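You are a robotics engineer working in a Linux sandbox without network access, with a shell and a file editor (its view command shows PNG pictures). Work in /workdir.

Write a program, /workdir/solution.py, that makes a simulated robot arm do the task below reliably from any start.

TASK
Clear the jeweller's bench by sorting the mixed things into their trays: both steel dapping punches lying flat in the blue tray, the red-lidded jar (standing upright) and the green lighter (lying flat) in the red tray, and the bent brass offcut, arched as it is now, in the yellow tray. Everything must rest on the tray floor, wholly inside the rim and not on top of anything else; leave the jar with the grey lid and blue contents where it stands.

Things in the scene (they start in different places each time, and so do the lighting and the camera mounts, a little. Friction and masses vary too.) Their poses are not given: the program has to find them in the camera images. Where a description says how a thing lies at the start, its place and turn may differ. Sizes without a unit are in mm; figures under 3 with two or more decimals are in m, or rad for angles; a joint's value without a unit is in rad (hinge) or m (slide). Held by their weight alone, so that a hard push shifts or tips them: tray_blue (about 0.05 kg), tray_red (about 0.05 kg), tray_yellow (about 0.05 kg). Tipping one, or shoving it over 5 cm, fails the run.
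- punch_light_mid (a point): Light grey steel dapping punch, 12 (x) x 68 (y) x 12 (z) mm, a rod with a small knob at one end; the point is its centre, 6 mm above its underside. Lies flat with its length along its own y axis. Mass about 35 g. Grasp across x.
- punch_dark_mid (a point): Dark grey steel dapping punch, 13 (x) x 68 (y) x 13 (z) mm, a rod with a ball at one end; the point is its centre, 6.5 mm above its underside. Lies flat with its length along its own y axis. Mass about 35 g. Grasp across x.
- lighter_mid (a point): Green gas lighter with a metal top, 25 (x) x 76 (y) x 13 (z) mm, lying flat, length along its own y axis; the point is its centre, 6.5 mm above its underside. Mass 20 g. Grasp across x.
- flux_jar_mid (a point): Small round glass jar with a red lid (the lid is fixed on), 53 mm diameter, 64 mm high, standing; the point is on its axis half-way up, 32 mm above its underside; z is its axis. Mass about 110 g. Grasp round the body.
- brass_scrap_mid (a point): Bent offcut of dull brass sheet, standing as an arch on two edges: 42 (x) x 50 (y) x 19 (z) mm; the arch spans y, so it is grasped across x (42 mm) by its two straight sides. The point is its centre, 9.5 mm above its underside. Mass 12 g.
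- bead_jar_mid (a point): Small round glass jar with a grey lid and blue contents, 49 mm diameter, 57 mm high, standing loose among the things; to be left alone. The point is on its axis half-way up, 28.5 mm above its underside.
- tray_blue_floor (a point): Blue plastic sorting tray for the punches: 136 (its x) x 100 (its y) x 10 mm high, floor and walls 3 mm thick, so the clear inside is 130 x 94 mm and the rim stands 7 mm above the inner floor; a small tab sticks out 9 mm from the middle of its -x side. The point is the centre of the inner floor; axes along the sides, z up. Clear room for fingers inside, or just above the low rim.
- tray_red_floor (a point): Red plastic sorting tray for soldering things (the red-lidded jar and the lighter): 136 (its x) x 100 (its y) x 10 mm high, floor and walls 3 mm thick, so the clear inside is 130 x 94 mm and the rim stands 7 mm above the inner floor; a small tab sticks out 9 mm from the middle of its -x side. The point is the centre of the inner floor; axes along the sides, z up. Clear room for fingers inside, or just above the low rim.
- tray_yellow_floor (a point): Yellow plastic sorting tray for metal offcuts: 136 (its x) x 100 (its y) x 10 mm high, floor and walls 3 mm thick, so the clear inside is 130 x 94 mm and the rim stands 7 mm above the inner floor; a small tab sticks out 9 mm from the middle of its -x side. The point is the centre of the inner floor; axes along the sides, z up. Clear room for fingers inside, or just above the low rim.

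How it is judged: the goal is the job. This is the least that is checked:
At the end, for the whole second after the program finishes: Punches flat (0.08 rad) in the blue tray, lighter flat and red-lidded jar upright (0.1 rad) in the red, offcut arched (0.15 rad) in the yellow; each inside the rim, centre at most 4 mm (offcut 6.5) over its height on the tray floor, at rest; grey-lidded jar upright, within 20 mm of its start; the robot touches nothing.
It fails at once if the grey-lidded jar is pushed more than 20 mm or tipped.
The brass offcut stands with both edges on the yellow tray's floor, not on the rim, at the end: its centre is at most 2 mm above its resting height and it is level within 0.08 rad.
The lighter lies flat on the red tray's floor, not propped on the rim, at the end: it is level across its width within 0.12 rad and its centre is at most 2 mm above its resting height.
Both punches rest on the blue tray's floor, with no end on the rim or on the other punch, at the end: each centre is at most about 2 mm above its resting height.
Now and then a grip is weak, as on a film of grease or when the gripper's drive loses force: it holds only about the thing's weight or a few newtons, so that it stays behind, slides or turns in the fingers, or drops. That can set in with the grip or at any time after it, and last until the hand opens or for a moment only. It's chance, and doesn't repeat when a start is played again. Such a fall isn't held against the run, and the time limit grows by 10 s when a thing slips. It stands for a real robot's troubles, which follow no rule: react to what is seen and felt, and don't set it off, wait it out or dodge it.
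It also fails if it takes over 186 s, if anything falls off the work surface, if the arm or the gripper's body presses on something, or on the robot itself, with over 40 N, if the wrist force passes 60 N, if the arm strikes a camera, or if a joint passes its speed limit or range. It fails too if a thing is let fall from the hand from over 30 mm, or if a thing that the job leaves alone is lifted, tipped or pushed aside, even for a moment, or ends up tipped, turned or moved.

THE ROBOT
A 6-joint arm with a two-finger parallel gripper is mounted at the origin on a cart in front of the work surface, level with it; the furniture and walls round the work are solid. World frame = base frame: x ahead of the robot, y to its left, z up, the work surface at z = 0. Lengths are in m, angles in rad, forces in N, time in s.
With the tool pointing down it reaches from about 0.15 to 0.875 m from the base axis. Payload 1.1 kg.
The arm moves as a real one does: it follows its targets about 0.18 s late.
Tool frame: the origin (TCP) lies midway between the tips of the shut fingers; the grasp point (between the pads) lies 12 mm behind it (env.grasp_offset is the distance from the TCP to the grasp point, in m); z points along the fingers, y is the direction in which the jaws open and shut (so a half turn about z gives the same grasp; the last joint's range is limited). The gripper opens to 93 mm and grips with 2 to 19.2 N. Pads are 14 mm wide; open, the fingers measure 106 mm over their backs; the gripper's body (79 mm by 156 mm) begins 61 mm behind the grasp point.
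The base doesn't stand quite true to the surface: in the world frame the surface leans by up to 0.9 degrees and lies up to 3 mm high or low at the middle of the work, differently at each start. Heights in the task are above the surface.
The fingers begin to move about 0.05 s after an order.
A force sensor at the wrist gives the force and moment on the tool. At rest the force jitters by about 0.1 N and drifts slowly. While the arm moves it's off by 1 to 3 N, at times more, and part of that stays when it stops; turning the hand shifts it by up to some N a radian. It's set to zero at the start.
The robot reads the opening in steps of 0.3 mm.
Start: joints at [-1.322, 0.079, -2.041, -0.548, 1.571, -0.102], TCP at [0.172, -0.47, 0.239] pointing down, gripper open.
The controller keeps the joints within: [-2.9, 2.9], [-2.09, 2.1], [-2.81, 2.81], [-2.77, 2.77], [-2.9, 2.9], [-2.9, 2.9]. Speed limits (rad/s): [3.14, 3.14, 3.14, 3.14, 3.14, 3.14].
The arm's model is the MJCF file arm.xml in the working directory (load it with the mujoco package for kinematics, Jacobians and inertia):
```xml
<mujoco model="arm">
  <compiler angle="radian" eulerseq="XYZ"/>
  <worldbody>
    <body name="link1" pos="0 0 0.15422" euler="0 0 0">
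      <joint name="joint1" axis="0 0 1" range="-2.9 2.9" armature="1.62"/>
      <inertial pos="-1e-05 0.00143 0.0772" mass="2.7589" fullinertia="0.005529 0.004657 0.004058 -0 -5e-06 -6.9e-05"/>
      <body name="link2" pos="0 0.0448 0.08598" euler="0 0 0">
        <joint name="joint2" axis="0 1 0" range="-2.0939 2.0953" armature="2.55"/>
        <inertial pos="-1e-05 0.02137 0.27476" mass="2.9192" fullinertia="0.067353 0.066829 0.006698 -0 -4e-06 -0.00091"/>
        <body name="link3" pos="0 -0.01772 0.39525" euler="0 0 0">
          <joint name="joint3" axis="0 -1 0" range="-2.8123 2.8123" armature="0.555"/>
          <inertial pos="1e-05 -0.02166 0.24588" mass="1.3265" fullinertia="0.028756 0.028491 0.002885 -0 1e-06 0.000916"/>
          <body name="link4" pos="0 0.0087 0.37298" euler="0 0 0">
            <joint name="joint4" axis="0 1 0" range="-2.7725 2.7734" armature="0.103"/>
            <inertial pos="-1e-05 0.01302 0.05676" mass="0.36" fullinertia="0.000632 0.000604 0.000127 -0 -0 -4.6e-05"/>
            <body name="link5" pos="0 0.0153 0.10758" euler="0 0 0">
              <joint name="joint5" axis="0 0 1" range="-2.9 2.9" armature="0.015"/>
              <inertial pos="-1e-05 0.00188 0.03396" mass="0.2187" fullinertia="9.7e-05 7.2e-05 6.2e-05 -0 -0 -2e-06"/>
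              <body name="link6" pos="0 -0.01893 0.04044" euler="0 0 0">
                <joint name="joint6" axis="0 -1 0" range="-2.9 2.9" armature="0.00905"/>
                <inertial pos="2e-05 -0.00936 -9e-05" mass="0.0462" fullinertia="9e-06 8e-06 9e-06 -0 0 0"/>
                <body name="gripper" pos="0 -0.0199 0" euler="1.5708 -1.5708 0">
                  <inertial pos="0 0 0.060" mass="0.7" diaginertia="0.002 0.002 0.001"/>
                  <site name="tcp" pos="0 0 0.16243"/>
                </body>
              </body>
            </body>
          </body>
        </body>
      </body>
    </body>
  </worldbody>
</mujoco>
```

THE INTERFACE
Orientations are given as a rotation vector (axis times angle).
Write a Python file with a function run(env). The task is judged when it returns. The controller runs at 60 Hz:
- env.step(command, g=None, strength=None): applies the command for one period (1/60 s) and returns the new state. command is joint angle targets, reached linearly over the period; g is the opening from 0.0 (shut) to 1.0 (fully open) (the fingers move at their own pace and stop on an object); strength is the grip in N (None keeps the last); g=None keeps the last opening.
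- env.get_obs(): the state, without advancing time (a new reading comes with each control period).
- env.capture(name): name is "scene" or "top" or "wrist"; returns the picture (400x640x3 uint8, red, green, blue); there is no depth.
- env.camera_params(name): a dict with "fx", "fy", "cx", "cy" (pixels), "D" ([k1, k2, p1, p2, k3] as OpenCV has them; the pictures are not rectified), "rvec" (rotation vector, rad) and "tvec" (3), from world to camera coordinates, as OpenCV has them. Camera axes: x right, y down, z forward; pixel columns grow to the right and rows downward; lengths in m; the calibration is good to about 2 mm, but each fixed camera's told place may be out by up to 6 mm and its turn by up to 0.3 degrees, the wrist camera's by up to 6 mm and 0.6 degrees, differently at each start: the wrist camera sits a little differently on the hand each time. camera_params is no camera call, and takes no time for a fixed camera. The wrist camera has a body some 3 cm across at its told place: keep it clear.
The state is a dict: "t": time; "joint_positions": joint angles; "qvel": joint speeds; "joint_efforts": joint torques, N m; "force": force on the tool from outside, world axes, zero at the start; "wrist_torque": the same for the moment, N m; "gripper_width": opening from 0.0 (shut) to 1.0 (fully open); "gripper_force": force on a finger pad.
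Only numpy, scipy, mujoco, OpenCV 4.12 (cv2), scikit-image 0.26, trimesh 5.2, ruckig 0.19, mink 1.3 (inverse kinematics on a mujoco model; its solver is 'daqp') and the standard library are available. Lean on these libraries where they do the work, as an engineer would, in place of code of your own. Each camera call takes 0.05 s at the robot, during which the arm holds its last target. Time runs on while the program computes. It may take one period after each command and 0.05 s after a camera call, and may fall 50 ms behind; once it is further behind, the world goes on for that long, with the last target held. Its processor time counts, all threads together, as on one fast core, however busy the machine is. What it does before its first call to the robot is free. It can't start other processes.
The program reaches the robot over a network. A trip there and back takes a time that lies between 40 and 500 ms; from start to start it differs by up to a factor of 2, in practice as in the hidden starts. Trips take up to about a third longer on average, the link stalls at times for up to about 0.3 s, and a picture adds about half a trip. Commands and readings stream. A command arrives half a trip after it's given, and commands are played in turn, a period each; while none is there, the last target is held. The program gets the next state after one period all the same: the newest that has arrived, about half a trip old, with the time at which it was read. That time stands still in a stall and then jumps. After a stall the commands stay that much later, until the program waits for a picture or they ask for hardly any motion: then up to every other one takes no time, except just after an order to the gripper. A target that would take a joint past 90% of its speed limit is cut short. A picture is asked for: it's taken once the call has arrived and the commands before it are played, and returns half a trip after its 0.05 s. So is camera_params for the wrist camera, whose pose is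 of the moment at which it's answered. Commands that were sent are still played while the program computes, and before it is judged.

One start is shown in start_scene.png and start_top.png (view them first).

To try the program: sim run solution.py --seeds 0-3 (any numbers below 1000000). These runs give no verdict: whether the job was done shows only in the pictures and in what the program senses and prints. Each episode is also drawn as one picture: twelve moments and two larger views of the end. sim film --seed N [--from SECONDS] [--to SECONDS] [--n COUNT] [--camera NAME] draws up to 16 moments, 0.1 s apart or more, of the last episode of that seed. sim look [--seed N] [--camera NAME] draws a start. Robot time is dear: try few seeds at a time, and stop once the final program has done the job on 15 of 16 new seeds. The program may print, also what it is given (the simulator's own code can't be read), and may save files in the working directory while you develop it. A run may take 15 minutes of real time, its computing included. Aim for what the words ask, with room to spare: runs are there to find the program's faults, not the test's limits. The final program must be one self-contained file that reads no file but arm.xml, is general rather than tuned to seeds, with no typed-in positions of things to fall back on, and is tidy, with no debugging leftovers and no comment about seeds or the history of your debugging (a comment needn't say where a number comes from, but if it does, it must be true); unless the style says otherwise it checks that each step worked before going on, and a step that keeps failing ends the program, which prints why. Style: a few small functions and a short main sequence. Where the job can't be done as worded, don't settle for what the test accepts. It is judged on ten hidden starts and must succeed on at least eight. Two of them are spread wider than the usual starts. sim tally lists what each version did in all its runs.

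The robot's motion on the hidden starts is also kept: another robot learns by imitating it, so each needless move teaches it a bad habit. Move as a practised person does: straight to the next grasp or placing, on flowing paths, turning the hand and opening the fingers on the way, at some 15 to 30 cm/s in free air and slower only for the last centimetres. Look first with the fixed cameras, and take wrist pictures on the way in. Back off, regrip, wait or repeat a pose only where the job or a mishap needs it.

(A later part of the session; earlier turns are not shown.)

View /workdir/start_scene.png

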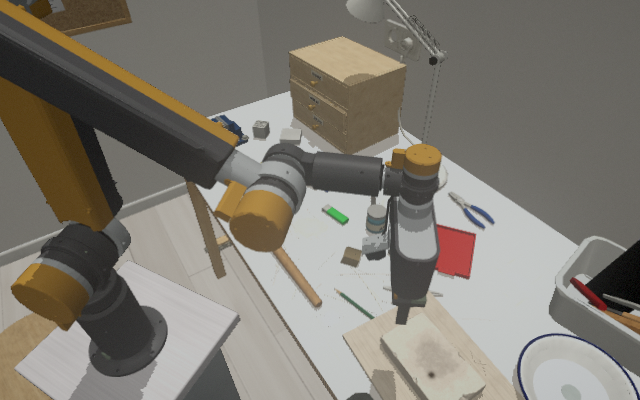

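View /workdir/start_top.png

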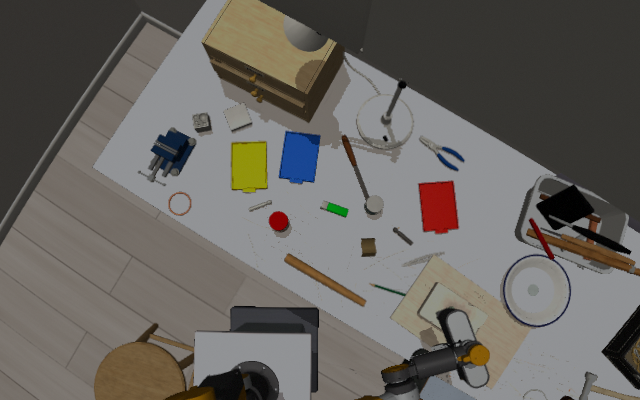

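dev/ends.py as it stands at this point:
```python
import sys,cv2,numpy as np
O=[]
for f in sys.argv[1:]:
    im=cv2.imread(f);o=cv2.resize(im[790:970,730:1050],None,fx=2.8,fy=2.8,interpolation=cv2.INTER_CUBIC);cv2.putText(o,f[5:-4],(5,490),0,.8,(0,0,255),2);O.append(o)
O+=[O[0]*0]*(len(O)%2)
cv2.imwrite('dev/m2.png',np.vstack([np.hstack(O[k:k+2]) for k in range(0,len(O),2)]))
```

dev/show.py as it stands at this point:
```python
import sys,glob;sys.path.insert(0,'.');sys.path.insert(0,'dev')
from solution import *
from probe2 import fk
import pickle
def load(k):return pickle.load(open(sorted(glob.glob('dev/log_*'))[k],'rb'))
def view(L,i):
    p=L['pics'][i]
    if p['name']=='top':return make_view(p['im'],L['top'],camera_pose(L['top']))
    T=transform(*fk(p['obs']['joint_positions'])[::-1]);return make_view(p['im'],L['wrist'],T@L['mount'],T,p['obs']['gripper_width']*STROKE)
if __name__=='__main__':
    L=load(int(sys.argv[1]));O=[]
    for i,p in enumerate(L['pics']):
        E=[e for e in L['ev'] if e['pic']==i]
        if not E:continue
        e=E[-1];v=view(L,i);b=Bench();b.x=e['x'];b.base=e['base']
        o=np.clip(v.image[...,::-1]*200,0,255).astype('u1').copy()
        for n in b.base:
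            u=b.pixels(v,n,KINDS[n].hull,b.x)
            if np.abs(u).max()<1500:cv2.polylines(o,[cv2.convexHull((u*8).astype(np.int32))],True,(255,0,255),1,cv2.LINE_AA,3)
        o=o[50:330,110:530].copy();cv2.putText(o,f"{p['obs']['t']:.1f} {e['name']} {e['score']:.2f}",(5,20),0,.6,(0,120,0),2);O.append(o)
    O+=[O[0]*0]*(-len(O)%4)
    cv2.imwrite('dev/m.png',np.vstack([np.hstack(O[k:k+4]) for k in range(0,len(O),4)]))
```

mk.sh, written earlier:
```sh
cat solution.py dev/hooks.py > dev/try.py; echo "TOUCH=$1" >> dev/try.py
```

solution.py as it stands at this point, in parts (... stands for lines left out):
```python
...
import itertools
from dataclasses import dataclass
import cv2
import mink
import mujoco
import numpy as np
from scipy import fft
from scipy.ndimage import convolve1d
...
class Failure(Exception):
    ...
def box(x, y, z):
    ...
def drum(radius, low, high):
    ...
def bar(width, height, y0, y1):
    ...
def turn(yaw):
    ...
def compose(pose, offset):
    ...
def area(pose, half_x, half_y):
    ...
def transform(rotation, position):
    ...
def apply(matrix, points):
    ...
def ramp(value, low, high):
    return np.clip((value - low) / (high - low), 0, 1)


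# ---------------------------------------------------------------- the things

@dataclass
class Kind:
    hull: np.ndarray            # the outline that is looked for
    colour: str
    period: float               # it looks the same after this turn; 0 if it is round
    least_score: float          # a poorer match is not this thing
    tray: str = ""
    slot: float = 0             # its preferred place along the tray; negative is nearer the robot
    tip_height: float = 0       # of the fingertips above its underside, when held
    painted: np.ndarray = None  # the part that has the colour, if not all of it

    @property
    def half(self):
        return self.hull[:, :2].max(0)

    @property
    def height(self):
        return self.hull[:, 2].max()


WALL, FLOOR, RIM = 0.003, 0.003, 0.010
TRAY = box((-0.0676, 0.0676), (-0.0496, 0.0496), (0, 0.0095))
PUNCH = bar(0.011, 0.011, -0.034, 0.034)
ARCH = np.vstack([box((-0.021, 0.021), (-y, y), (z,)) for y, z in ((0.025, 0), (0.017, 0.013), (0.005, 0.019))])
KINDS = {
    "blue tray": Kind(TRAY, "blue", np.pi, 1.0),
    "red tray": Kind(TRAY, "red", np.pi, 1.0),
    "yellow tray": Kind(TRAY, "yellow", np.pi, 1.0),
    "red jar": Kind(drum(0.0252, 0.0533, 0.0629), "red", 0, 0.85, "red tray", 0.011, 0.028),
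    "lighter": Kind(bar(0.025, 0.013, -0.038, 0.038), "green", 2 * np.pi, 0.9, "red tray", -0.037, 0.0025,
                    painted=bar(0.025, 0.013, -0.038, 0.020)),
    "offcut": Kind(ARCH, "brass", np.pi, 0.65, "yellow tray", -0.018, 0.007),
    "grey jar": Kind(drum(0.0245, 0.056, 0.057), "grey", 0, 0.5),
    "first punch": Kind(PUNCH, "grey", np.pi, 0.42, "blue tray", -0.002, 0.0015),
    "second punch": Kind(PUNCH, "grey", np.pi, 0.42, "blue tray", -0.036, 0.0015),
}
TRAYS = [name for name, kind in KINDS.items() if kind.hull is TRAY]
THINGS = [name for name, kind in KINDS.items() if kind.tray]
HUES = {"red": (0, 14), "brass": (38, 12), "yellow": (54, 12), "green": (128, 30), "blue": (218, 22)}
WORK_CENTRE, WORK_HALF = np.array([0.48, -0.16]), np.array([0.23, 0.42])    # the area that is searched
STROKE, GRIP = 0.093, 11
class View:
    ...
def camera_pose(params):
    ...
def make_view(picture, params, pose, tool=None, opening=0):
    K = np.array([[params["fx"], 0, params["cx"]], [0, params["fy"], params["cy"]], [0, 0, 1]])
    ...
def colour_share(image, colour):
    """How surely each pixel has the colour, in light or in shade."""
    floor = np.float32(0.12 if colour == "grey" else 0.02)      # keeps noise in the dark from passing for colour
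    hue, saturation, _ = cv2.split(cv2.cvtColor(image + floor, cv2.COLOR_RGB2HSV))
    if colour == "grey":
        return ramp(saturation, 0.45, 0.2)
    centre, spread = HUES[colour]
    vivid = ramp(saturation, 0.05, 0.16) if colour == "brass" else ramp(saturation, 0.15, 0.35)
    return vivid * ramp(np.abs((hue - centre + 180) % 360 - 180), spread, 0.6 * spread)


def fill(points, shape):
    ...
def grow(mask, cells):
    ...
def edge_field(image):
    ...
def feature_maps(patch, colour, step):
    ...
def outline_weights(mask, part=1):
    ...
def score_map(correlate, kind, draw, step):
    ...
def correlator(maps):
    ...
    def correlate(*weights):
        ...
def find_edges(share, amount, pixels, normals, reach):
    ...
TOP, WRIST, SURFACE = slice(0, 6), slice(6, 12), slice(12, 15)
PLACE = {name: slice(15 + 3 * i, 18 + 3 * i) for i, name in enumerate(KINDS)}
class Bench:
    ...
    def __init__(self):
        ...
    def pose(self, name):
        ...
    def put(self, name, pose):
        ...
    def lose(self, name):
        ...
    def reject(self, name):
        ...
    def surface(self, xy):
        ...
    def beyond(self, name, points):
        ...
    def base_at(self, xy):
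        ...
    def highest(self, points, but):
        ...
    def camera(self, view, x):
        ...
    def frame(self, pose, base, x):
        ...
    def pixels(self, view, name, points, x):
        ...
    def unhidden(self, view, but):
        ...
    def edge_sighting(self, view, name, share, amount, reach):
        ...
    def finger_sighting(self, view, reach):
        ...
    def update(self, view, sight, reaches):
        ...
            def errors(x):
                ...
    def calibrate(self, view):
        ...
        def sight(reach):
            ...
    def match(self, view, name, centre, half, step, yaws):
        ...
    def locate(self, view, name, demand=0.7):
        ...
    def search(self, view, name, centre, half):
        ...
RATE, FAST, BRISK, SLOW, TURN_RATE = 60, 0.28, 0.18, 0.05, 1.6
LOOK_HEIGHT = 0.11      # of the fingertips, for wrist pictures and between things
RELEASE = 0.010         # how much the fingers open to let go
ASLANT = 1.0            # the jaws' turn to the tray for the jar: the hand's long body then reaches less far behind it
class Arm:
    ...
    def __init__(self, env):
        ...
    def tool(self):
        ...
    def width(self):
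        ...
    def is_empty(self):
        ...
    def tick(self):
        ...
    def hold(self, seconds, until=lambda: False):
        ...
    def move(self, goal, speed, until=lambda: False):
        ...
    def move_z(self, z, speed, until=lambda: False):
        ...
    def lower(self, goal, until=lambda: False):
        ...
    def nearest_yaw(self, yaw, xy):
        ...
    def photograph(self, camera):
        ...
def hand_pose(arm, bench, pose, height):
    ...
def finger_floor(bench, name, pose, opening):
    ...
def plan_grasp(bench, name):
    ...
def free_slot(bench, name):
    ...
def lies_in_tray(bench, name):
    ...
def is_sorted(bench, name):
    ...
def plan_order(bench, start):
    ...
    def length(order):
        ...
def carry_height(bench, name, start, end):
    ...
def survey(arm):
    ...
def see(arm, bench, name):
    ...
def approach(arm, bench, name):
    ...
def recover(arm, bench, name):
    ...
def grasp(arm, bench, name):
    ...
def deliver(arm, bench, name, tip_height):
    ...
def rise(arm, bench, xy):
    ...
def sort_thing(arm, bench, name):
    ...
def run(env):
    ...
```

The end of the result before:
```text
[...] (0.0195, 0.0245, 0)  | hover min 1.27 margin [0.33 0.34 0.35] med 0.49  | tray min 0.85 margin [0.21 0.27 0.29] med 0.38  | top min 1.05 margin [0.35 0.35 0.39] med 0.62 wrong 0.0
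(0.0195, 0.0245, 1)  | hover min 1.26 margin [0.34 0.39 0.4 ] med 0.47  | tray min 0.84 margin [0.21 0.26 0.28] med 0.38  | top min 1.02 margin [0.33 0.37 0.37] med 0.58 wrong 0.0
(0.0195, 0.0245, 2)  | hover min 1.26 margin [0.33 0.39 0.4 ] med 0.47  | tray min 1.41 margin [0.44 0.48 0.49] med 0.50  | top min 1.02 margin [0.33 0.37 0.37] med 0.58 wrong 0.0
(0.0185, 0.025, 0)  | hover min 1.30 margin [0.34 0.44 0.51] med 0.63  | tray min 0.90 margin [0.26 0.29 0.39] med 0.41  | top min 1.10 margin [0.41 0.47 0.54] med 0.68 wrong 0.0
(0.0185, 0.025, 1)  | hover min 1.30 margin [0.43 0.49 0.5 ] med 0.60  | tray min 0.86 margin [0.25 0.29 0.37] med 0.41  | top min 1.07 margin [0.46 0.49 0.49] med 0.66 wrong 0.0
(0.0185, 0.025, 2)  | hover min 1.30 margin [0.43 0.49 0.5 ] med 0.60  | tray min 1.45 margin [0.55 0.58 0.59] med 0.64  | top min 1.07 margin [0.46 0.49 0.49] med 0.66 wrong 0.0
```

```bash
cd /workdir; python - <<'E'
s=open('solution.py').read()
def rep(a,b):
    global s
    assert s.count(a)==1,(a,s.count(a));s=s.replace(a,b)
rep("box((-0.021, 0.021), (-y, y)","box((-0.0188, 0.0188), (-y, y)")
rep('''    vivid = ramp(saturation, 0.08, 0.22) if''' if False else '''    vivid = ramp(saturation, 0.05, 0.16) if colour == "brass" else ramp(saturation, 0.15, 0.35)
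''','''    if colour == "brass":       # pale under glare, and duller than the yellow tray is in shade
        vivid = np.sqrt(ramp(saturation, 0.05, 0.35)) * (1 - ramp(saturation, 0.45, 0.55) * ramp(hue, 40, 43))
    else:
        vivid = ramp(saturation, 0.15, 0.35)
''')
rep('"brass", np.pi, 0.65','"brass", np.pi, 0.8')
open('solution.py','w').write(s)
E
cat > dev/mishap.py <<'E'

_d2=deliver;_done=set()
def deliver(arm,b,n,h):
    if n in _done:return _d2(arm,b,n,h)
    _done.add(n);case=int(1e6*abs(_L["top"]["tvec"][0]))%2
    tray,off={'first punch':[('yellow tray',(.03,.038,np.pi/2)),('blue tray',(-.02,.035,.3))],
      'second punch':[('blue tray',(-.01,0,.8)),('red tray',(.01,.058,np.pi/2))],
      'lighter':[('red tray',(0,0,.5)),('red tray',(-.03,-.022,0))],
      'offcut':[('yellow tray',(-.02,-.04,0)),('yellow tray',(-.02,.042,1.2))],
      'red jar':[('red tray',(.02,.036,1)),('red tray',(-.005,0,1))]}[n][case]
    t=b.pose(tray);t[2]=(t[2]+np.pi/2)%np.pi-np.pi/2;p=compose(t,off);print('   mishap',n,tray,off)
    del b.base[n];arm.move_z(.085+h,BRISK);arm.move(hand_pose(arm,b,p,.085+h),FAST);arm.lower(hand_pose(arm,b,p,h+.02))
    arm.opening=arm.width()+.012;arm.hold(.4);arm.move_z(.09,BRISK);arm.hold(.3);return False
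E
sh dev/mk.sh 0; cat dev/mishap.py >> dev/try.py; sim run dev/try.py --seeds 6-9; python dev/ends.py $(ls -t pics/film_* | head -4)
```

View /workdir/dev/m2.png

```text
seed 6: ran (90.6 s, 2.49 s of it while the program computed)
  peaks (forces smoothed over 0.04 s; joint_speed as a share of its limit): {'wrist_N': 1.96, 'joint_speed': 0.55}
  printed:
       3.2 locate grey jar True 0.60 d=[-0.9 -0.9 -0. ] at [ 0.532 -0.228 -0.002]
       3.2 locate lighter True 1.63 d=[-0.8  0.8  0. ] at [ 0.422 -0.292  4.549]
       5.0 grasp lighter h=3.9 w=23.7 f=10.8 F=[1.  1.1 0.9] z=[0.7 0.9]
       mishap lighter red tray (-0.03, -0.022, 0)
    the lighter got away
       9.9 locate lighter True 1.61 d=[ 1. -2.  0.] at [0.566 0.025 3.15 ]
      11.7 grasp lighter h=3.4 w=24.7 f=0.4 F=[1.2 1.4 1.3] z=[0.2 0.6]
      12.9 deliver lighter True w=24.0..24.0 f=10.9..10.9 F=[1.1 1.1 1.2]
      14.5 locate lighter True 1.54 d=[-1.  0. -0.] at [0.558 0.044 3.098]
      16.2 locate red jar True 1.77 d=[0. 0. 0.] at [ 0.448  0.118 -0.002]
      17.9 grasp red jar h=28.9 w=51.1 f=11.0 F=[1.  1.1 1.3] z=[2.4 0.6]
       mishap red jar red tray (-0.005, 0, 1)
    the red jar got away
      22.0 locate red jar False 0.72 d=[0. 0. 0.] at [0.602 0.038 0.   ]
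    looking for the red jar
      28.7 locate red jar True 0.71 d=[-1.7 -0.  -0. ] at [ 0.602  0.036 -0.   ]
      30.5 locate offcut True 1.58 d=[0.  0.8 0. ] at [ 0.427 -0.094  0.409]
      32.1 grasp offcut h=7.6 w=39.4 f=0.2 F=[1.1 1.4 1.5] z=[2.5 0.4]
       mishap offcut yellow tray (-0.02, 0.042, 1.2)
    the offcut got away
      36.4 locate offcut True 1.55 d=[1.  1.  3.4] at [ 0.605 -0.078  1.46 ]
      38.2 grasp offcut h=8.3 w=39.4 f=0.3 F=[1.  1.2 2.1] z=[0.7 0.2]
      40.2 deliver offcut True w=37.9..38.2 f=10.9..11.0 F=[1.8 1.7 1.3]
      41.7 locate offcut True 1.60 d=[ 1. -2.  0.] at [ 0.612 -0.111  0.082]
      43.4 locate first punch True 0.79 d=[0.8 0.  0. ] at [ 0.452 -0.024  1.11 ]
      45.1 grasp first punch h=2.0 w=11.7 f=11.7 F=[1.1 1.5 1.2] z=[2.3 0.4]
       mishap first punch blue tray (-0.02, 0.035, 0.3)
    the first punch got away
      50.0 locate first punch True 0.83 d=[ 1.  -2.  -3.4] at [ 0.52  -0.361  0.29 ]
      51.7 grasp first punch h=1.9 w=11.7 f=11.3 F=[0.9 1.1 1.5] z=[0.9 0.3]
      53.1 deliver first punch True w=11.7..11.7 f=11.0..11.0 F=[1.2 1.3 1.4]
      54.7 locate first punch True 0.57 d=[-1.   1.   3.4] at [ 0.537 -0.394  0.027]
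      56.4 locate second punch True 0.75 d=[-0.8  0.  -0. ] at [ 0.454 -0.219  0.175]
      58.1 grasp second punch h=1.9 w=10.8 f=3.8 F=[1.1 1.2 1. ] z=[1.9 0.3]
       mishap second punch red tray (0.01, 0.058, 1.5707963267948966)
    the second punch got away
      63.0 locate second punch True 0.45 d=[ 1.  1. -0.] at [ 0.584  0.141 -0.   ]
      65.7 grasp second punch h=None w=3.0 f=0.0 F=[1.8 1.3 1.5] z=[1.3 0.2]
    the second punch got away
      67.2 locate second punch True 0.66 d=[ 0.  -1.  -6.8] at [0.609 0.098 1.455]
      69.8 grasp second punch h=None w=3.0 f=0.0 F=[1.9 1.3 1.9] z=[1.  0.2]
    the second punch got away
      71.3 locate second punch True 0.71 d=[ 2.   6.  -6.8] at [0.612 0.099 1.455]
    looking for the second punch
      76.7 locate second punch False 0.20 d=[0. 0. 0.] at [ 0.345 -0.435  0.234]
      76.7 locate second punch False 0.31 d=[0. 0. 0.] at [ 0.26  -0.475  0.7  ]
      78.9 locate second punch True 0.47 d=[0.8 0.8 0. ] at [ 0.534 -0.304  1.983]
      80.7 grasp second punch h=None w=3.0 f=0.0 F=[1.1 1.1 1. ] z=[0.9 0.2]
    the second punch got away
      82.2 locate second punch True 0.44 d=[-8.  -3.   3.4] at [ 0.554 -0.297  1.985]
      84.0 grasp second punch h=None w=3.0 f=0.0 F=[1.6 1.1 1.1] z=[0.7 0.2]
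    the second punch got away
      85.6 locate second punch True 0.50 d=[3.  2.  3.4] at [ 0.58  -0.287  1.985]
      87.5 grasp second punch h=None w=3.9 f=0.0 F=[1.1 1.4 1.5] z=[0.4 0.1]
    the second punch got away
      89.0 locate second punch True 0.66 d=[-2.  -1.   3.4] at [ 0.533 -0.306  1.984]
    stopped: the second punch is still not in the blue tray
    done 89.025 [ -0.7   0.7   3.1  -0.5  -0.9   0.5  -2.5  -1.3   5.2   4.1   6.    0.3   1.9 -10.9   3.2]
seed 7: stopped at 24.74 s: the force at the wrist passed 60 N (24.74 s, 0.91 s of it while the program computed)
  peaks (forces smoothed over 0.04 s; joint_speed as a share of its limit): {'wrist_N': 60.57, 'joint_speed': 0.49}
  printed:
       2.9 locate offcut True 1.32 d=[0.1 0.9 0. ] at [ 0.355 -0.345  1.52 ]
       4.5 grasp offcut h=8.9 w=37.6 f=11.0 F=[1.1 1.4 1.5] z=[-1.9  1.3]
       mishap offcut yellow tray (-0.02, 0.042, 1.2)
    the offcut got away
       8.7 locate offcut True 1.29 d=[1.  1.  6.8] at [ 0.509 -0.369  1.17 ]
      10.3 grasp offcut h=8.7 w=39.4 f=0.1 F=[0.8 0.9 0.6] z=[-1.7  0.5]
      12.6 deliver offcut True w=36.4..36.7 f=11.0..11.2 F=[1.2 1.4 1.1]
      14.1 locate offcut True 1.43 d=[ 1.  -2.  -3.4] at [ 0.51  -0.411 -0.07 ]
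      16.1 locate grey jar True 0.49 d=[-0.   0.9 -0. ] at [ 0.529 -0.23   0.   ]
      16.1 locate second punch True 0.59 d=[-1.6 -0.  -2.7] at [ 0.462 -0.15   1.76 ]
      17.8 grasp second punch h=2.2 w=12.9 f=0.6 F=[0.8 0.8 1.2] z=[0.  0.5]
       mishap second punch red tray (0.01, 0.058, 1.5707963267948966)
    the second punch got away
      22.8 locate second punch True 0.47 d=[-0.  -1.   3.4] at [0.737 0.086 1.985]
seed 8: ran (63.69 s, 1.56 s of it while the program computed)
  peaks (forces smoothed over 0.04 s; joint_speed as a share of its limit): {'wrist_N': 7.01, 'joint_speed': 0.63}
  printed:
       3.3 locate offcut True 1.23 d=[-0.8  0.9 -0. ] at [ 0.431 -0.214  2.391]
       4.9 grasp offcut h=9.0 w=37.9 f=11.0 F=[1.2 1.  1.1] z=[-1.3  1.3]
       mishap offcut yellow tray (-0.02, -0.04, 0)
    the offcut got away
       9.6 locate offcut True 1.19 d=[1.  0.  6.8] at [0.558 0.089 2.92 ]
      11.3 grasp offcut h=8.9 w=39.4 f=0.2 F=[1.1 1.5 1.9] z=[-1.5  0.6]
      13.0 deliver offcut True w=37.9..37.9 f=10.9..11.0 F=[1.4 1.6 1.9]
      14.4 locate offcut True 1.27 d=[ 0. -1. -0.] at [0.568 0.123 3.092]
      16.4 locate grey jar True 0.50 d=[-0.9  0.9  0. ] at [ 0.505 -0.244  0.003]
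      16.4 locate lighter True 1.59 d=[-0.8 -0.   0. ] at [ 0.441 -0.05   4.723]
      18.0 grasp lighter h=3.0 w=23.7 f=10.7 F=[1.  1.2 1.6] z=[-1.1  0.4]
       mishap lighter red tray (0, 0, 0.5)
    the lighter got away
      22.3 locate lighter True 1.59 d=[ 1. -3. -0.] at [ 0.598 -0.094  3.5  ]
      24.0 grasp lighter h=3.0 w=23.7 f=10.8 F=[0.7 0.9 1.1] z=[-2.1  0.3]
      25.5 deliver lighter True w=23.7..23.7 f=11.0..11.0 F=[1.8 0.9 1.6]
      26.9 locate lighter True 1.51 d=[-0.  1. -0.] at [ 0.557 -0.095  3.045]
      28.5 locate red jar True 1.79 d=[0. 0. 0.] at [ 0.434  0.021 -0.016]
      30.0 grasp red jar h=28.5 w=52.3 f=0.1 F=[1.2 1.5 1.3] z=[-1.1  0.3]
       mishap red jar red tray (0.02, 0.036, 1)
    the red jar got away
      34.1 locate red jar True 1.09 d=[1. 0. 0.] at [ 0.617 -0.073  0.   ]
      35.6 grasp red jar h=28.4 w=56.5 f=0.4 F=[0.8 1.  1.4] z=[-2.2  0.3]
      36.9 deliver red jar True w=55.0..55.0 f=10.4..10.5 F=[0.8 2.2 2.7]
      38.2 locate red jar True 1.16 d=[-1.  6.  0.] at [ 0.604 -0.095 -3.238]
      40.1 locate second punch True 0.73 d=[ 0.  -0.8 -0. ] at [ 0.387 -0.285  0.061]
      41.8 grasp second punch h=2.0 w=10.8 f=11.0 F=[1.1 1.1 1.3] z=[-0.4  0.3]
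       mishap second punch blue tray (-0.01, 0, 0.8)
    the second punch got away
      46.2 locate second punch True 0.77 d=[ 1.  -2.  -3.4] at [ 0.49  -0.504  0.815]
      47.7 locate first punch True 0.73 d=[ 0.  -0.8 -0. ] at [ 0.399 -0.394  0.644]
      49.2 grasp first punch h=2.0 w=11.7 f=11.0 F=[0.9 0.8 1.4] z=[-0.6  0.3]
       mishap first punch yellow tray (0.03, 0.038, 1.5707963267948966)
    the first punch got away
      55.0 locate first punch True 0.58 d=[ 5.  -1.   6.8] at [0.616 0.146 1.52 ]
      56.7 grasp first punch h=1.9 w=11.7 f=12.4 F=[1.  1.4 1.2] z=[-2.2  0.3]
      60.8 deliver first punch True w=11.4..12.0 f=2.9..11.1 F=[2.7 2.6 6.9]
      62.2 locate first punch True 0.53 d=[ 2. -0.  0.] at [ 0.541 -0.5    0.047]
    all sorted
    done 62.2 [-0.5  0.5  2.4 -0.  -1.2 -2.7  1.9 -1.9  1.9  2.4  0.3 -8.8 -1.3 -6.7 -0. ]
seed 9: ran (62.76 s, 1.79 s of it while the program computed)
  peaks (forces smoothed over 0.04 s; joint_speed as a share of its limit): {'wrist_N': 1.67, 'joint_speed': 0.5}
  printed:
       3.1 locate offcut True 1.24 d=[0.  0.  2.8] at [ 0.436 -0.307  0.277]
       4.7 grasp offcut h=9.6 w=37.6 f=12.0 F=[0.6 1.5 1.1] z=[1.1 1.7]
       mishap offcut yellow tray (-0.02, -0.04, 0)
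    the offcut got away
       9.7 locate offcut True 1.41 d=[ 2.  -1.  -6.8] at [ 0.56   0.078 -0.12 ]
      11.3 grasp offcut h=10.7 w=37.6 f=11.8 F=[0.7 0.9 1.5] z=[-3.4  1.8]
      13.1 deliver offcut True w=37.6..37.6 f=10.9..10.9 F=[1.  1.5 1.7]
      14.5 locate offcut True 1.59 d=[0. 0. 0.] at [ 0.561  0.121 -0.109]
      15.9 locate first punch True 0.87 d=[ 0.8 -0.1  0. ] at [0.468 0.023 2.684]
      17.5 grasp first punch h=3.9 w=11.4 f=12.7 F=[1.2 0.9 1.4] z=[-1.1  1.6]
       mishap first punch yellow tray (0.03, 0.038, 1.5707963267948966)
    the first punch got away
      22.4 locate first punch True 0.64 d=[ 1.   0.  -3.4] at [0.612 0.138 1.34 ]
      24.1 grasp first punch h=3.9 w=11.4 f=11.0 F=[1.3 2.  1.7] z=[-3.5  1.6]
      27.8 deliver first punch True w=11.4..11.4 f=11.0..11.0 F=[1.7 2.2 2.6]
      29.2 locate first punch True 0.58 d=[-0. -1.  0.] at [ 0.505 -0.43   0.066]
      31.0 locate grey jar True 0.57 d=[-1.7 -0.8 -0. ] at [ 0.551 -0.224 -0.001]
      31.0 locate lighter True 1.58 d=[-0.   0.8  0. ] at [ 0.483 -0.209  3.321]
      32.6 grasp lighter h=4.7 w=24.7 f=0.3 F=[1.1 1.3 1.3] z=[0.7 1.5]
       mishap lighter red tray (0, 0, 0.5)
    the lighter got away
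      36.9 locate lighter True 1.54 d=[-1.   0.  -3.4] at [ 0.633 -0.09   3.79 ]
      38.6 grasp lighter h=4.8 w=24.7 f=0.4 F=[0.9 0.8 1. ] z=[-2.2  1.5]
      40.1 deliver lighter True w=23.7..24.0 f=3.4..11.0 F=[1.1 1.4 1.1]
      41.5 locate lighter True 1.44 d=[0. 0. 0.] at [ 0.595 -0.093  3.241]
      42.9 locate second punch True 0.74 d=[ 0.  -0.8  0. ] at [0.52  0.003 2.684]
      44.6 grasp second punch h=3.6 w=10.8 f=2.4 F=[1.4 1.1 1.1] z=[-1.7  1.4]
       mishap second punch blue tray (-0.01, 0, 0.8)
    the second punch got away
      49.7 locate second punch True 0.72 d=[ 2. -1.  0.] at [ 0.463 -0.444  0.525]
      51.2 locate red jar True 1.80 d=[0. 0. 0.] at [ 0.513 -0.3   -0.013]
      52.7 grasp red jar h=30.1 w=50.2 f=0.8 F=[1.3 2.6 1. ] z=[-0.1  1.4]
       mishap red jar red tray (0.02, 0.036, 1)
    the red jar got away
      57.2 locate red jar True 1.12 d=[ 3. -1.  0.] at [ 0.653 -0.06   0.   ]
      58.7 grasp red jar h=30.1 w=54.4 f=5.0 F=[1.1 2.2 1.7] z=[-3.1  1.4]
      60.0 deliver red jar True w=54.1..54.1 f=10.4..10.5 F=[1.4 2.6 2.9]
      61.3 locate red jar True 1.13 d=[-2.  7.  0.] at [ 0.64  -0.082 -3.043]
    all sorted
    done 61.2667 [  0.9   3.5  -0.4  -3.4   0.5  -1.1  -2.6  -0.6   2.1  -2.8   1.3  -4.4  -0.4 -12.   -5.5]
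seed 6 drawn, picture: /workdir/pics/film_16_6.png
seed 7 drawn, picture: /workdir/pics/film_16_7.png
seed 8 drawn, picture: /workdir/pics/film_16_8.png
seed 9 drawn, picture: /workdir/pics/film_16_9.png
4 run
```

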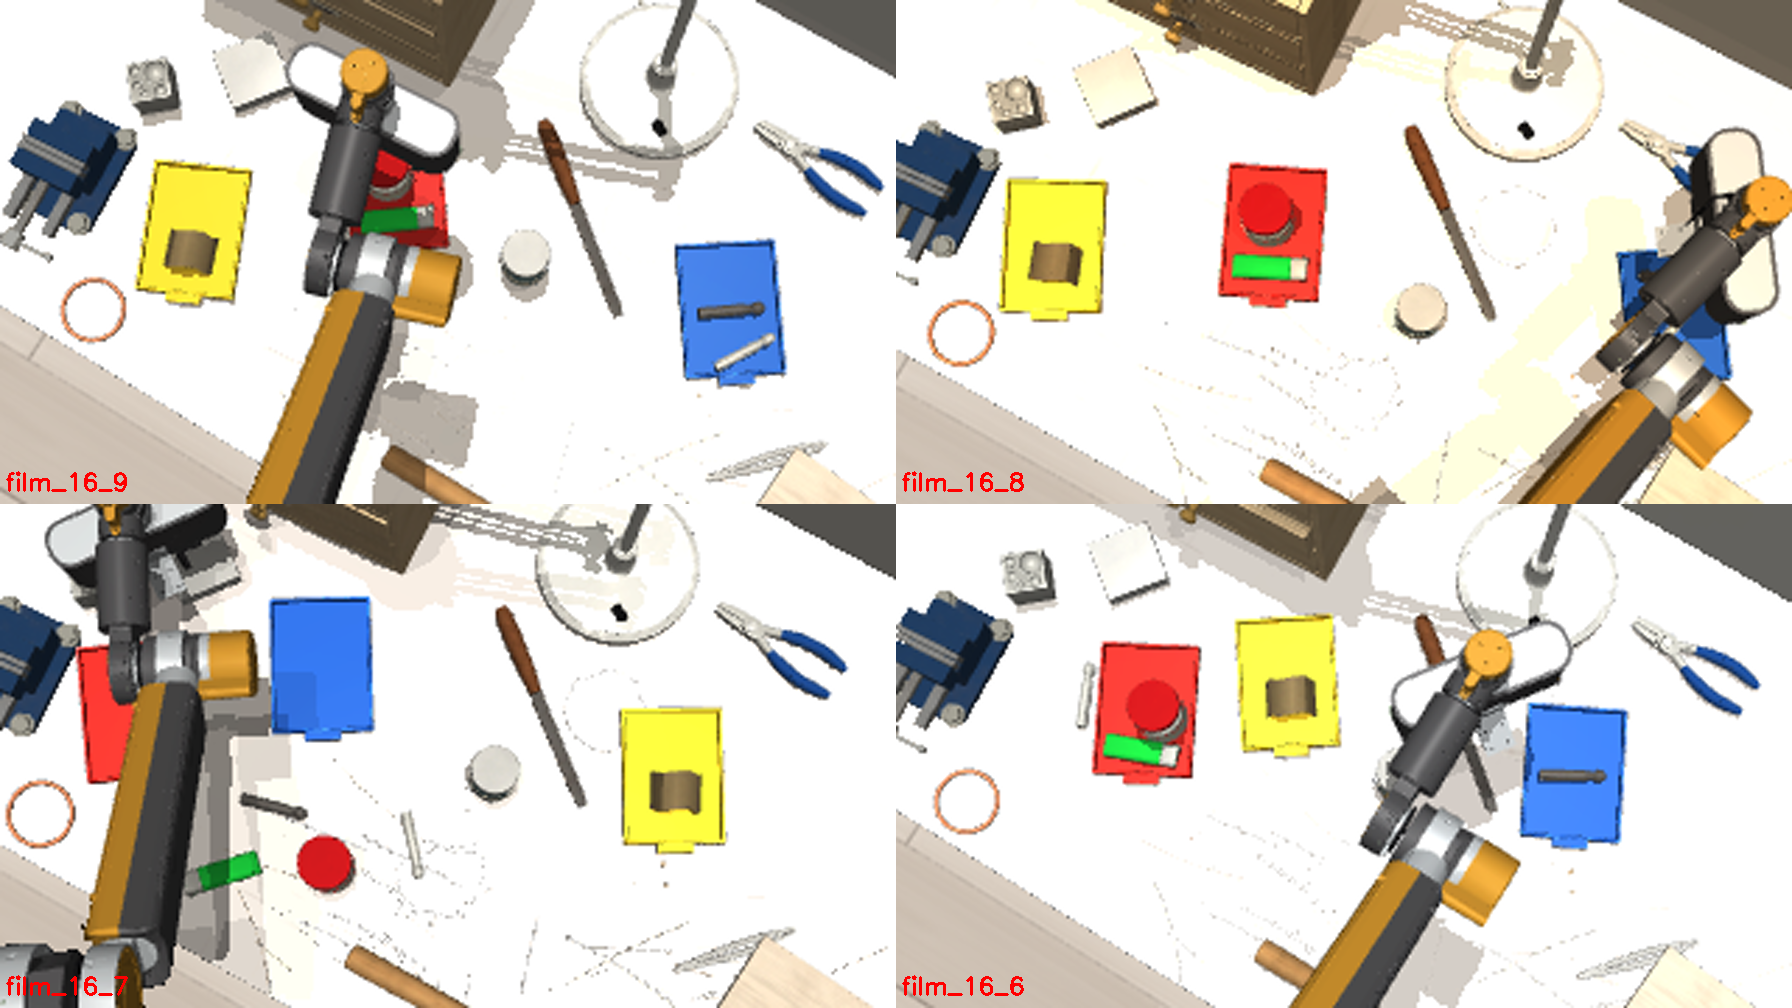

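```bash
cd /workdir; python - <<'E'
import sys;sys.path.insert(0,'dev')
from show import *
np.set_printoptions(precision=2,linewidth=200,suppress=True)
O=[]
for k in range(len(glob.glob('dev/log_*'))):
    L=load(k);e=L['ev'][-1];b=Bench();b.x=e['x'];v=view(L,1);s=b.finger_sighting(v,5);u=b.pixels(v,'hand',box((0,),(-.048,.048),(-.015,)),b.x).astype(int)
    l=v.image.mean(2);print(k,L['pics'][-1]['obs']['t'],len(s[1]),[l[y-2:y+3,x-2:x+3].mean().round(2) for x,y in u],b.x[6:12]*1000,np.sqrt(np.diag(e['cov'])[[8,12]])*1000)
    O.append(cv2.resize(np.clip(v.image[225:300,160:410,::-1]*400,0,255).astype('u1'),None,fx=2.4,fy=2.4))
O+=[O[0]*0]*(-len(O)%3)
cv2.imwrite('dev/m2.png',np.vstack([np.hstack(O[k:k+3]) for k in range(0,len(O),3)]))
E
python dev/show.py -1
```

View /workdir/dev/m2.png

```text
0 47.2833 14 [np.float32(0.04), np.float32(0.11)] [ 3.39 -2.1   1.41  5.52  5.24 -1.56] [0.23 0.26]
1 37.7 14 [np.float32(0.14), np.float32(0.11)] [-0.73  2.85 -2.91  5.78  5.43  1.25] [0.26 0.29]
2 40.775 14 [np.float32(0.03), np.float32(0.04)] [-1.44 -0.38  3.88  3.36  8.59 -1.59] [0.22 0.32]
3 37.5667 14 [np.float32(0.03), np.float32(0.02)] [ -1.38  -3.94  -0.49   1.83   1.84 -10.1 ] [0.24 0.27]
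4 47.65 13 [np.float32(0.03), np.float32(0.03)] [-2.45  4.34 -0.02  0.18  5.63 -8.76] [0.24 0.32]
5 37.3667 14 [np.float32(0.02), np.float32(0.03)] [-1.78 -4.9   4.41 -0.39  4.91 -8.97] [0.27 0.31]
6 39.7083 8 [np.float32(0.03), np.float32(0.05)] [ 3.83 -1.11  4.5   8.22  0.51 -4.85] [0.28 0.33]
7 41.7 7 [np.float32(0.28), np.float32(0.08)] [ 2.48 -1.47  1.87  6.94  4.07 -4.61] [0.54 0.54]
8 43.6 14 [np.float32(0.05), np.float32(0.03)] [-3.39 -0.16 -0.37 -3.89 -1.37 -3.31] [0.29 0.33]
9 22.7667 13 [np.float32(0.02), np.float32(0.03)] [ 1.7  -0.08  2.25  7.29  1.41  2.11] [0.19 0.35]
10 61.2667 0 [np.float32(0.27), np.float32(0.16)] [-2.56 -0.65  2.06 -2.82  1.35 -4.44] [1.33 1.39]
11 62.2 14 [np.float32(0.02), np.float32(0.02)] [ 1.92 -1.86  1.94  2.4   0.26 -8.77] [0.14 0.2 ]
12 89.025 14 [np.float32(0.02), np.float32(0.03)] [-2.49 -1.33  5.18  4.07  6.04  0.32] [0.1  0.19]
```

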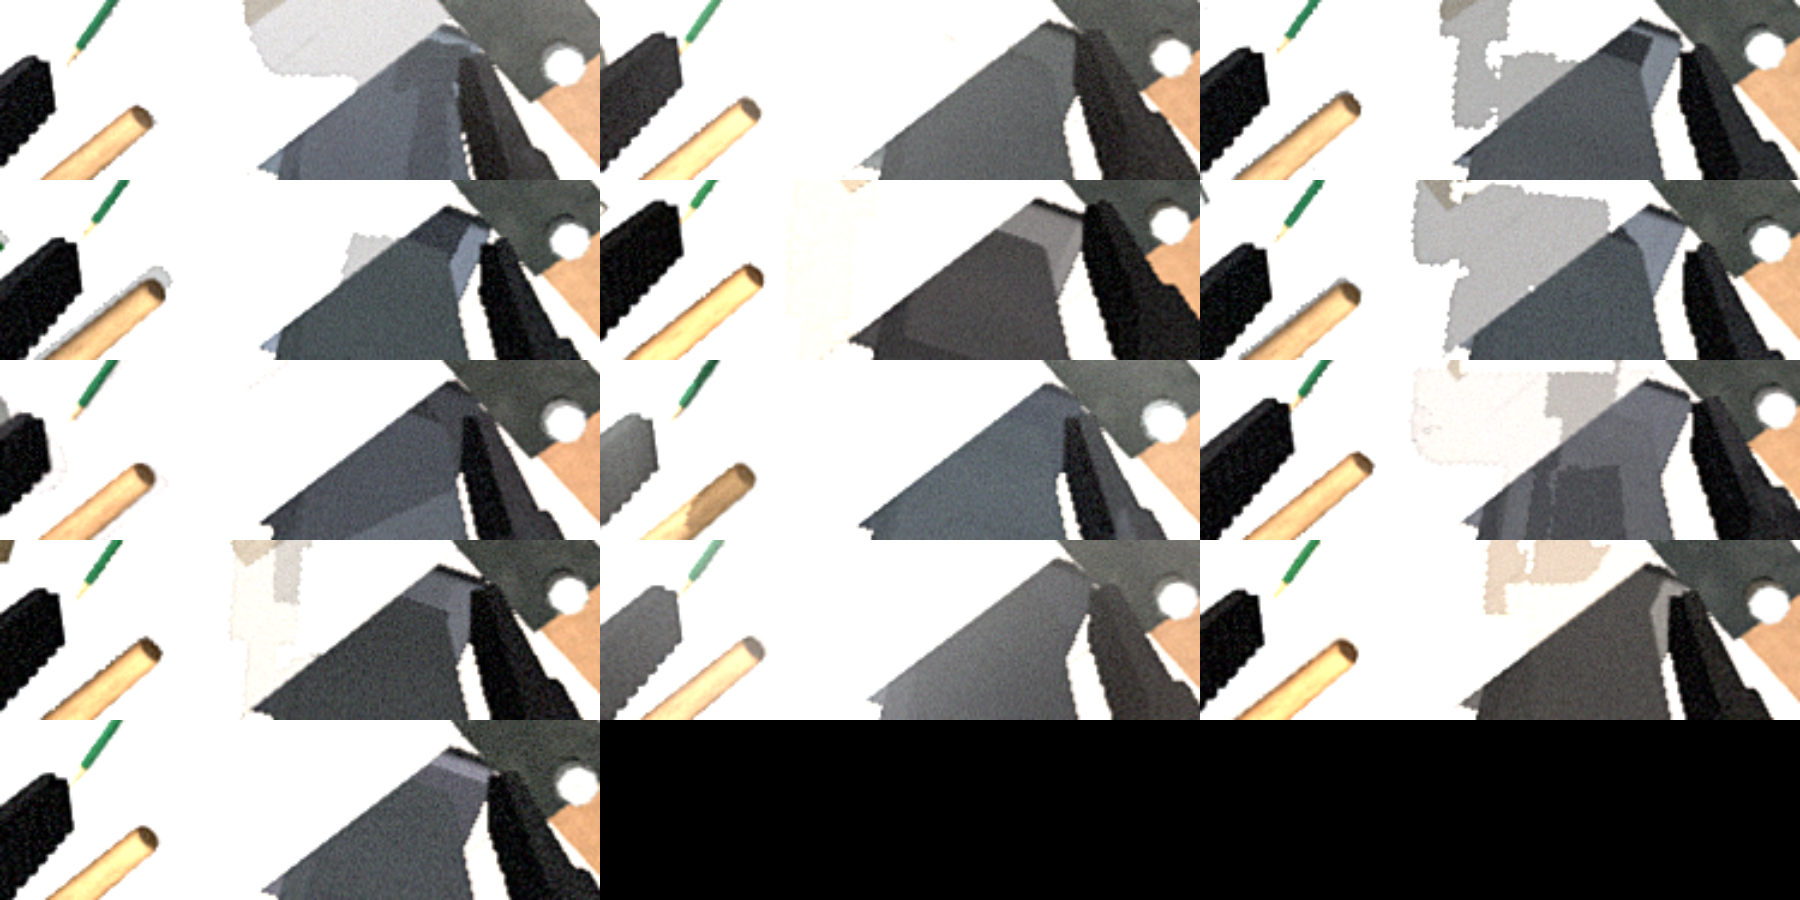

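View /workdir/dev/m.png

```bash
cd /workdir; sim film --seed 6 --from 68.6 --to 70.2 --n 8 --camera wrist; python - <<'E'
import sys;sys.path.insert(0,'dev')
from show import *
L=load(-1)
for e in L['ev']:
    if e['name']=='second punch' and e['ok'] and e['pic']>1:
        b=Bench();b.x=e['x'];b.base=e['base'];print(L['pics'][e['pic']]['obs']['t'],b.pose('second punch'),b.pose('red tray'),plan_grasp(b,'second punch'))
E
```

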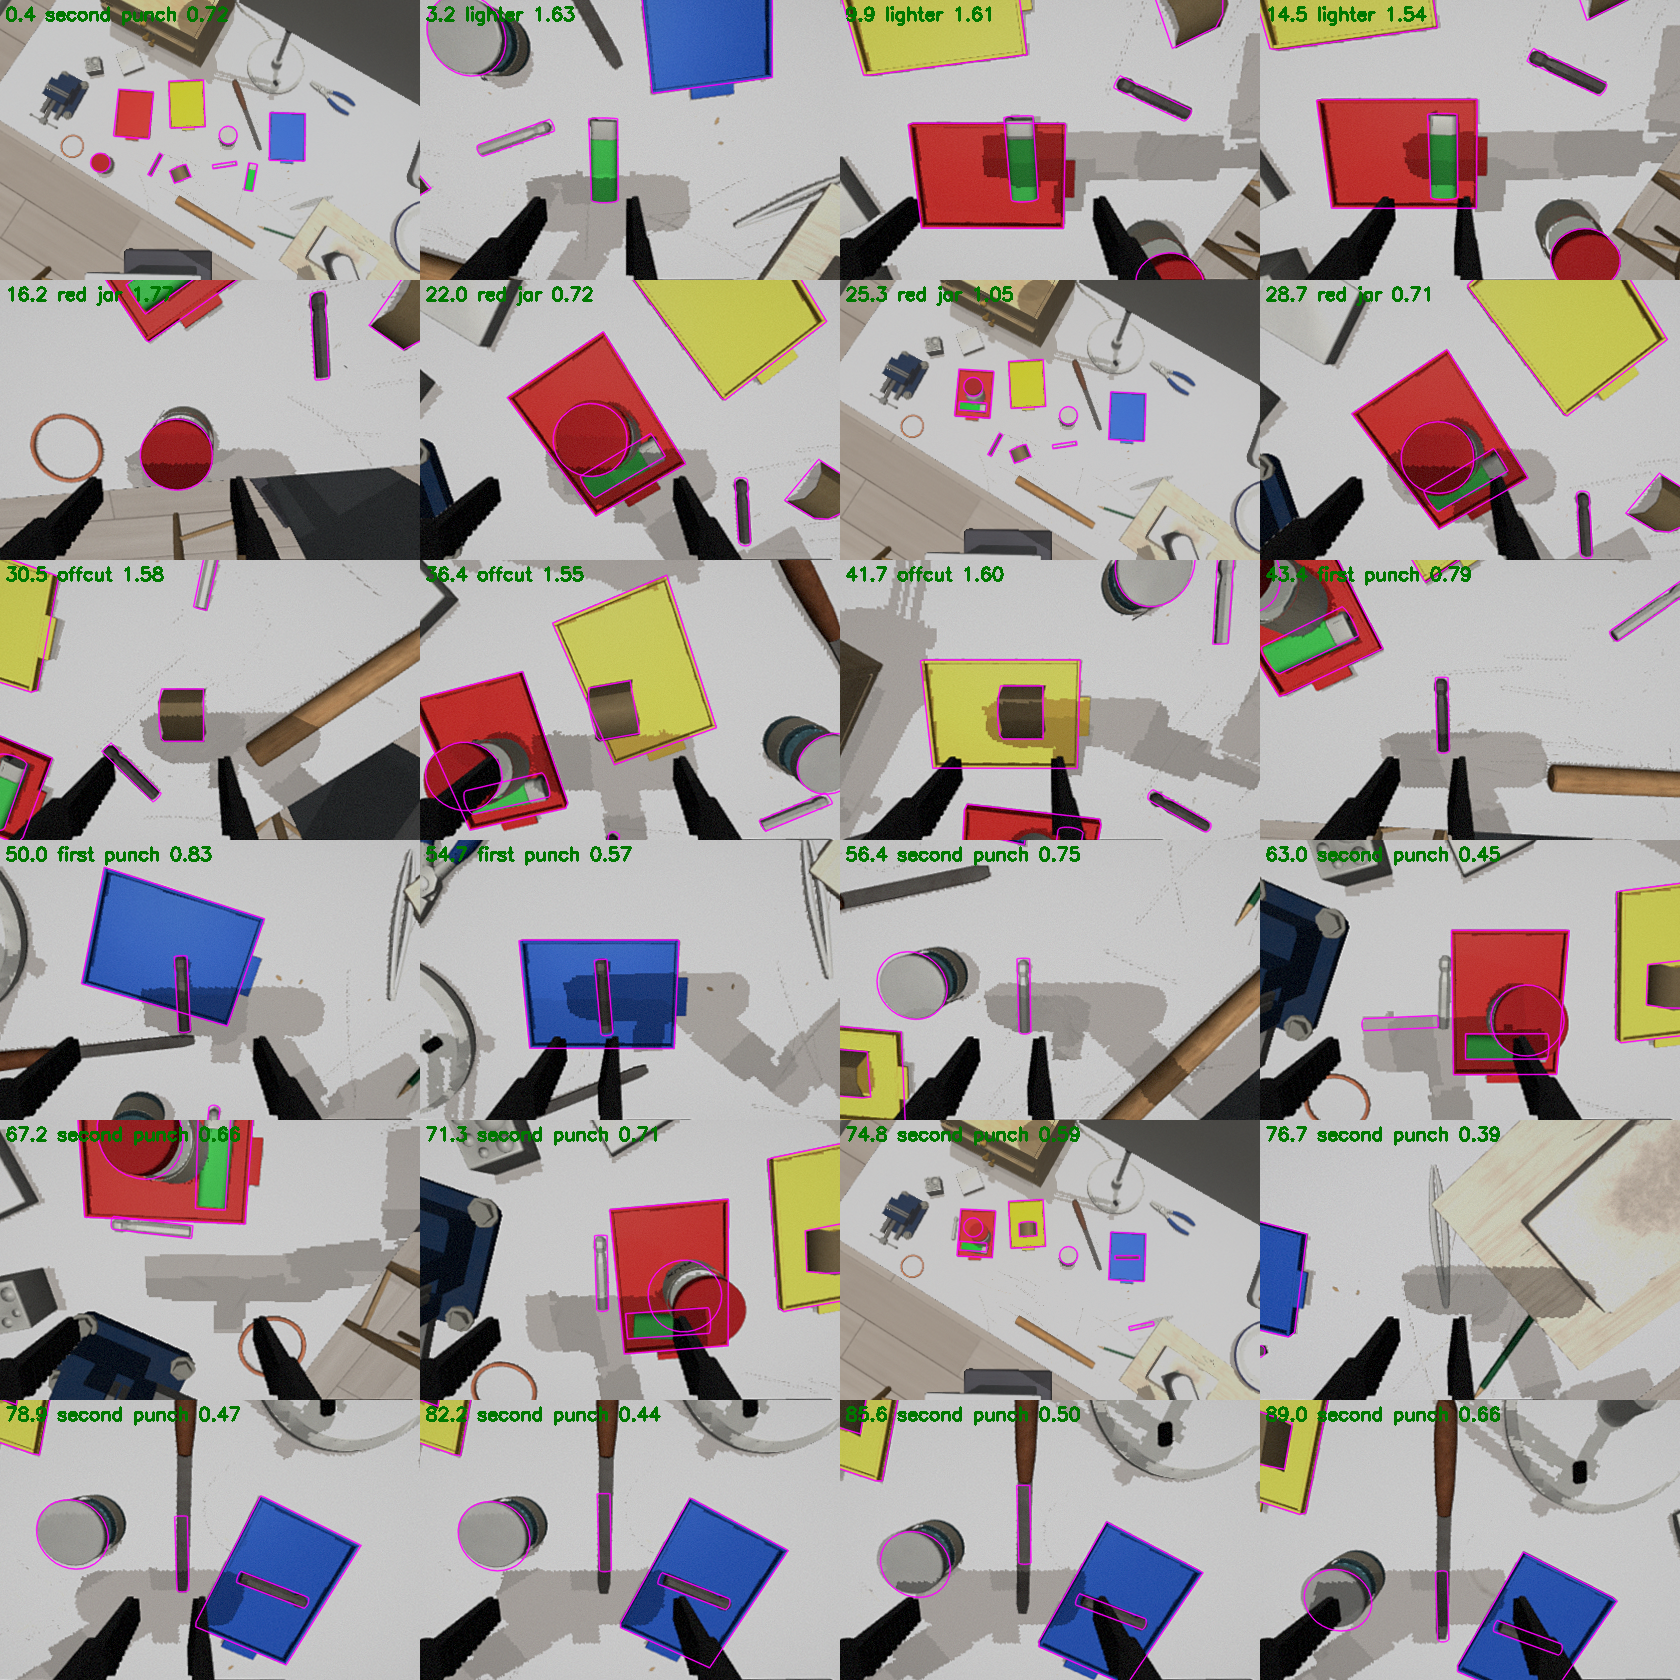

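```text
picture: /workdir/pics/part_1_6.png
56.3833 [ 0.45413659 -0.2189943   0.17498457] [ 0.59688594  0.04240049 -0.04255433] ((0, 0, 0), np.float64(0.028999999999999998), 0.0015)
63.05 [ 5.84412417e-01  1.40867903e-01 -1.15764824e-06] [ 0.59647967  0.04231838 -0.04324369] ((0, 0, 0), np.float64(0.028999999999999998), 0.0015)
67.2417 [0.60943393 0.09756998 1.455     ] [ 0.59592176  0.04178584 -0.0423944 ] ((0, 0, 0), np.float64(0.028999999999999998), np.float64(0.011))
71.2917 [0.61164603 0.09853527 1.455     ] [ 0.59761187  0.03609404 -0.03008921] ((0, 0, 1.5707963267948966), np.float64(0.08600000000000001), 0.0015)
74.8417 [ 0.34499954 -0.43500009  0.23357581] [ 0.59761187  0.03609404 -0.03008923] ((0, 0, 0), np.float64(0.028999999999999998), 0.0015)
76.65 [ 0.53349521 -0.30500001  1.98341212] [ 0.59760896  0.0361015  -0.03008931] ((0, 0, 0), np.float64(0.028999999999999998), 0.0015)
78.8833 [ 0.5341285  -0.30409609  1.9833176 ] [ 0.59742949  0.0361396  -0.02962136] ((0, 0, 0), np.float64(0.028999999999999998), 0.0015)
82.2167 [ 0.55368862 -0.29710452  1.985     ] [ 0.59743255  0.03613173 -0.0296919 ] ((0, 0, 0), np.float64(0.028999999999999998), 0.0015)
85.6 [ 0.57951472 -0.28727968  1.98483025] [ 0.59743168  0.0361243  -0.02974097] ((0, 0, 0), np.float64(0.028999999999999998), 0.0015)
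89.025 [ 0.53272661 -0.30568262  1.9844361 ] [ 0.59742721  0.03611899 -0.0297644 ] ((0, 0, 0), np.float64(0.028999999999999998), 0.0015)
```

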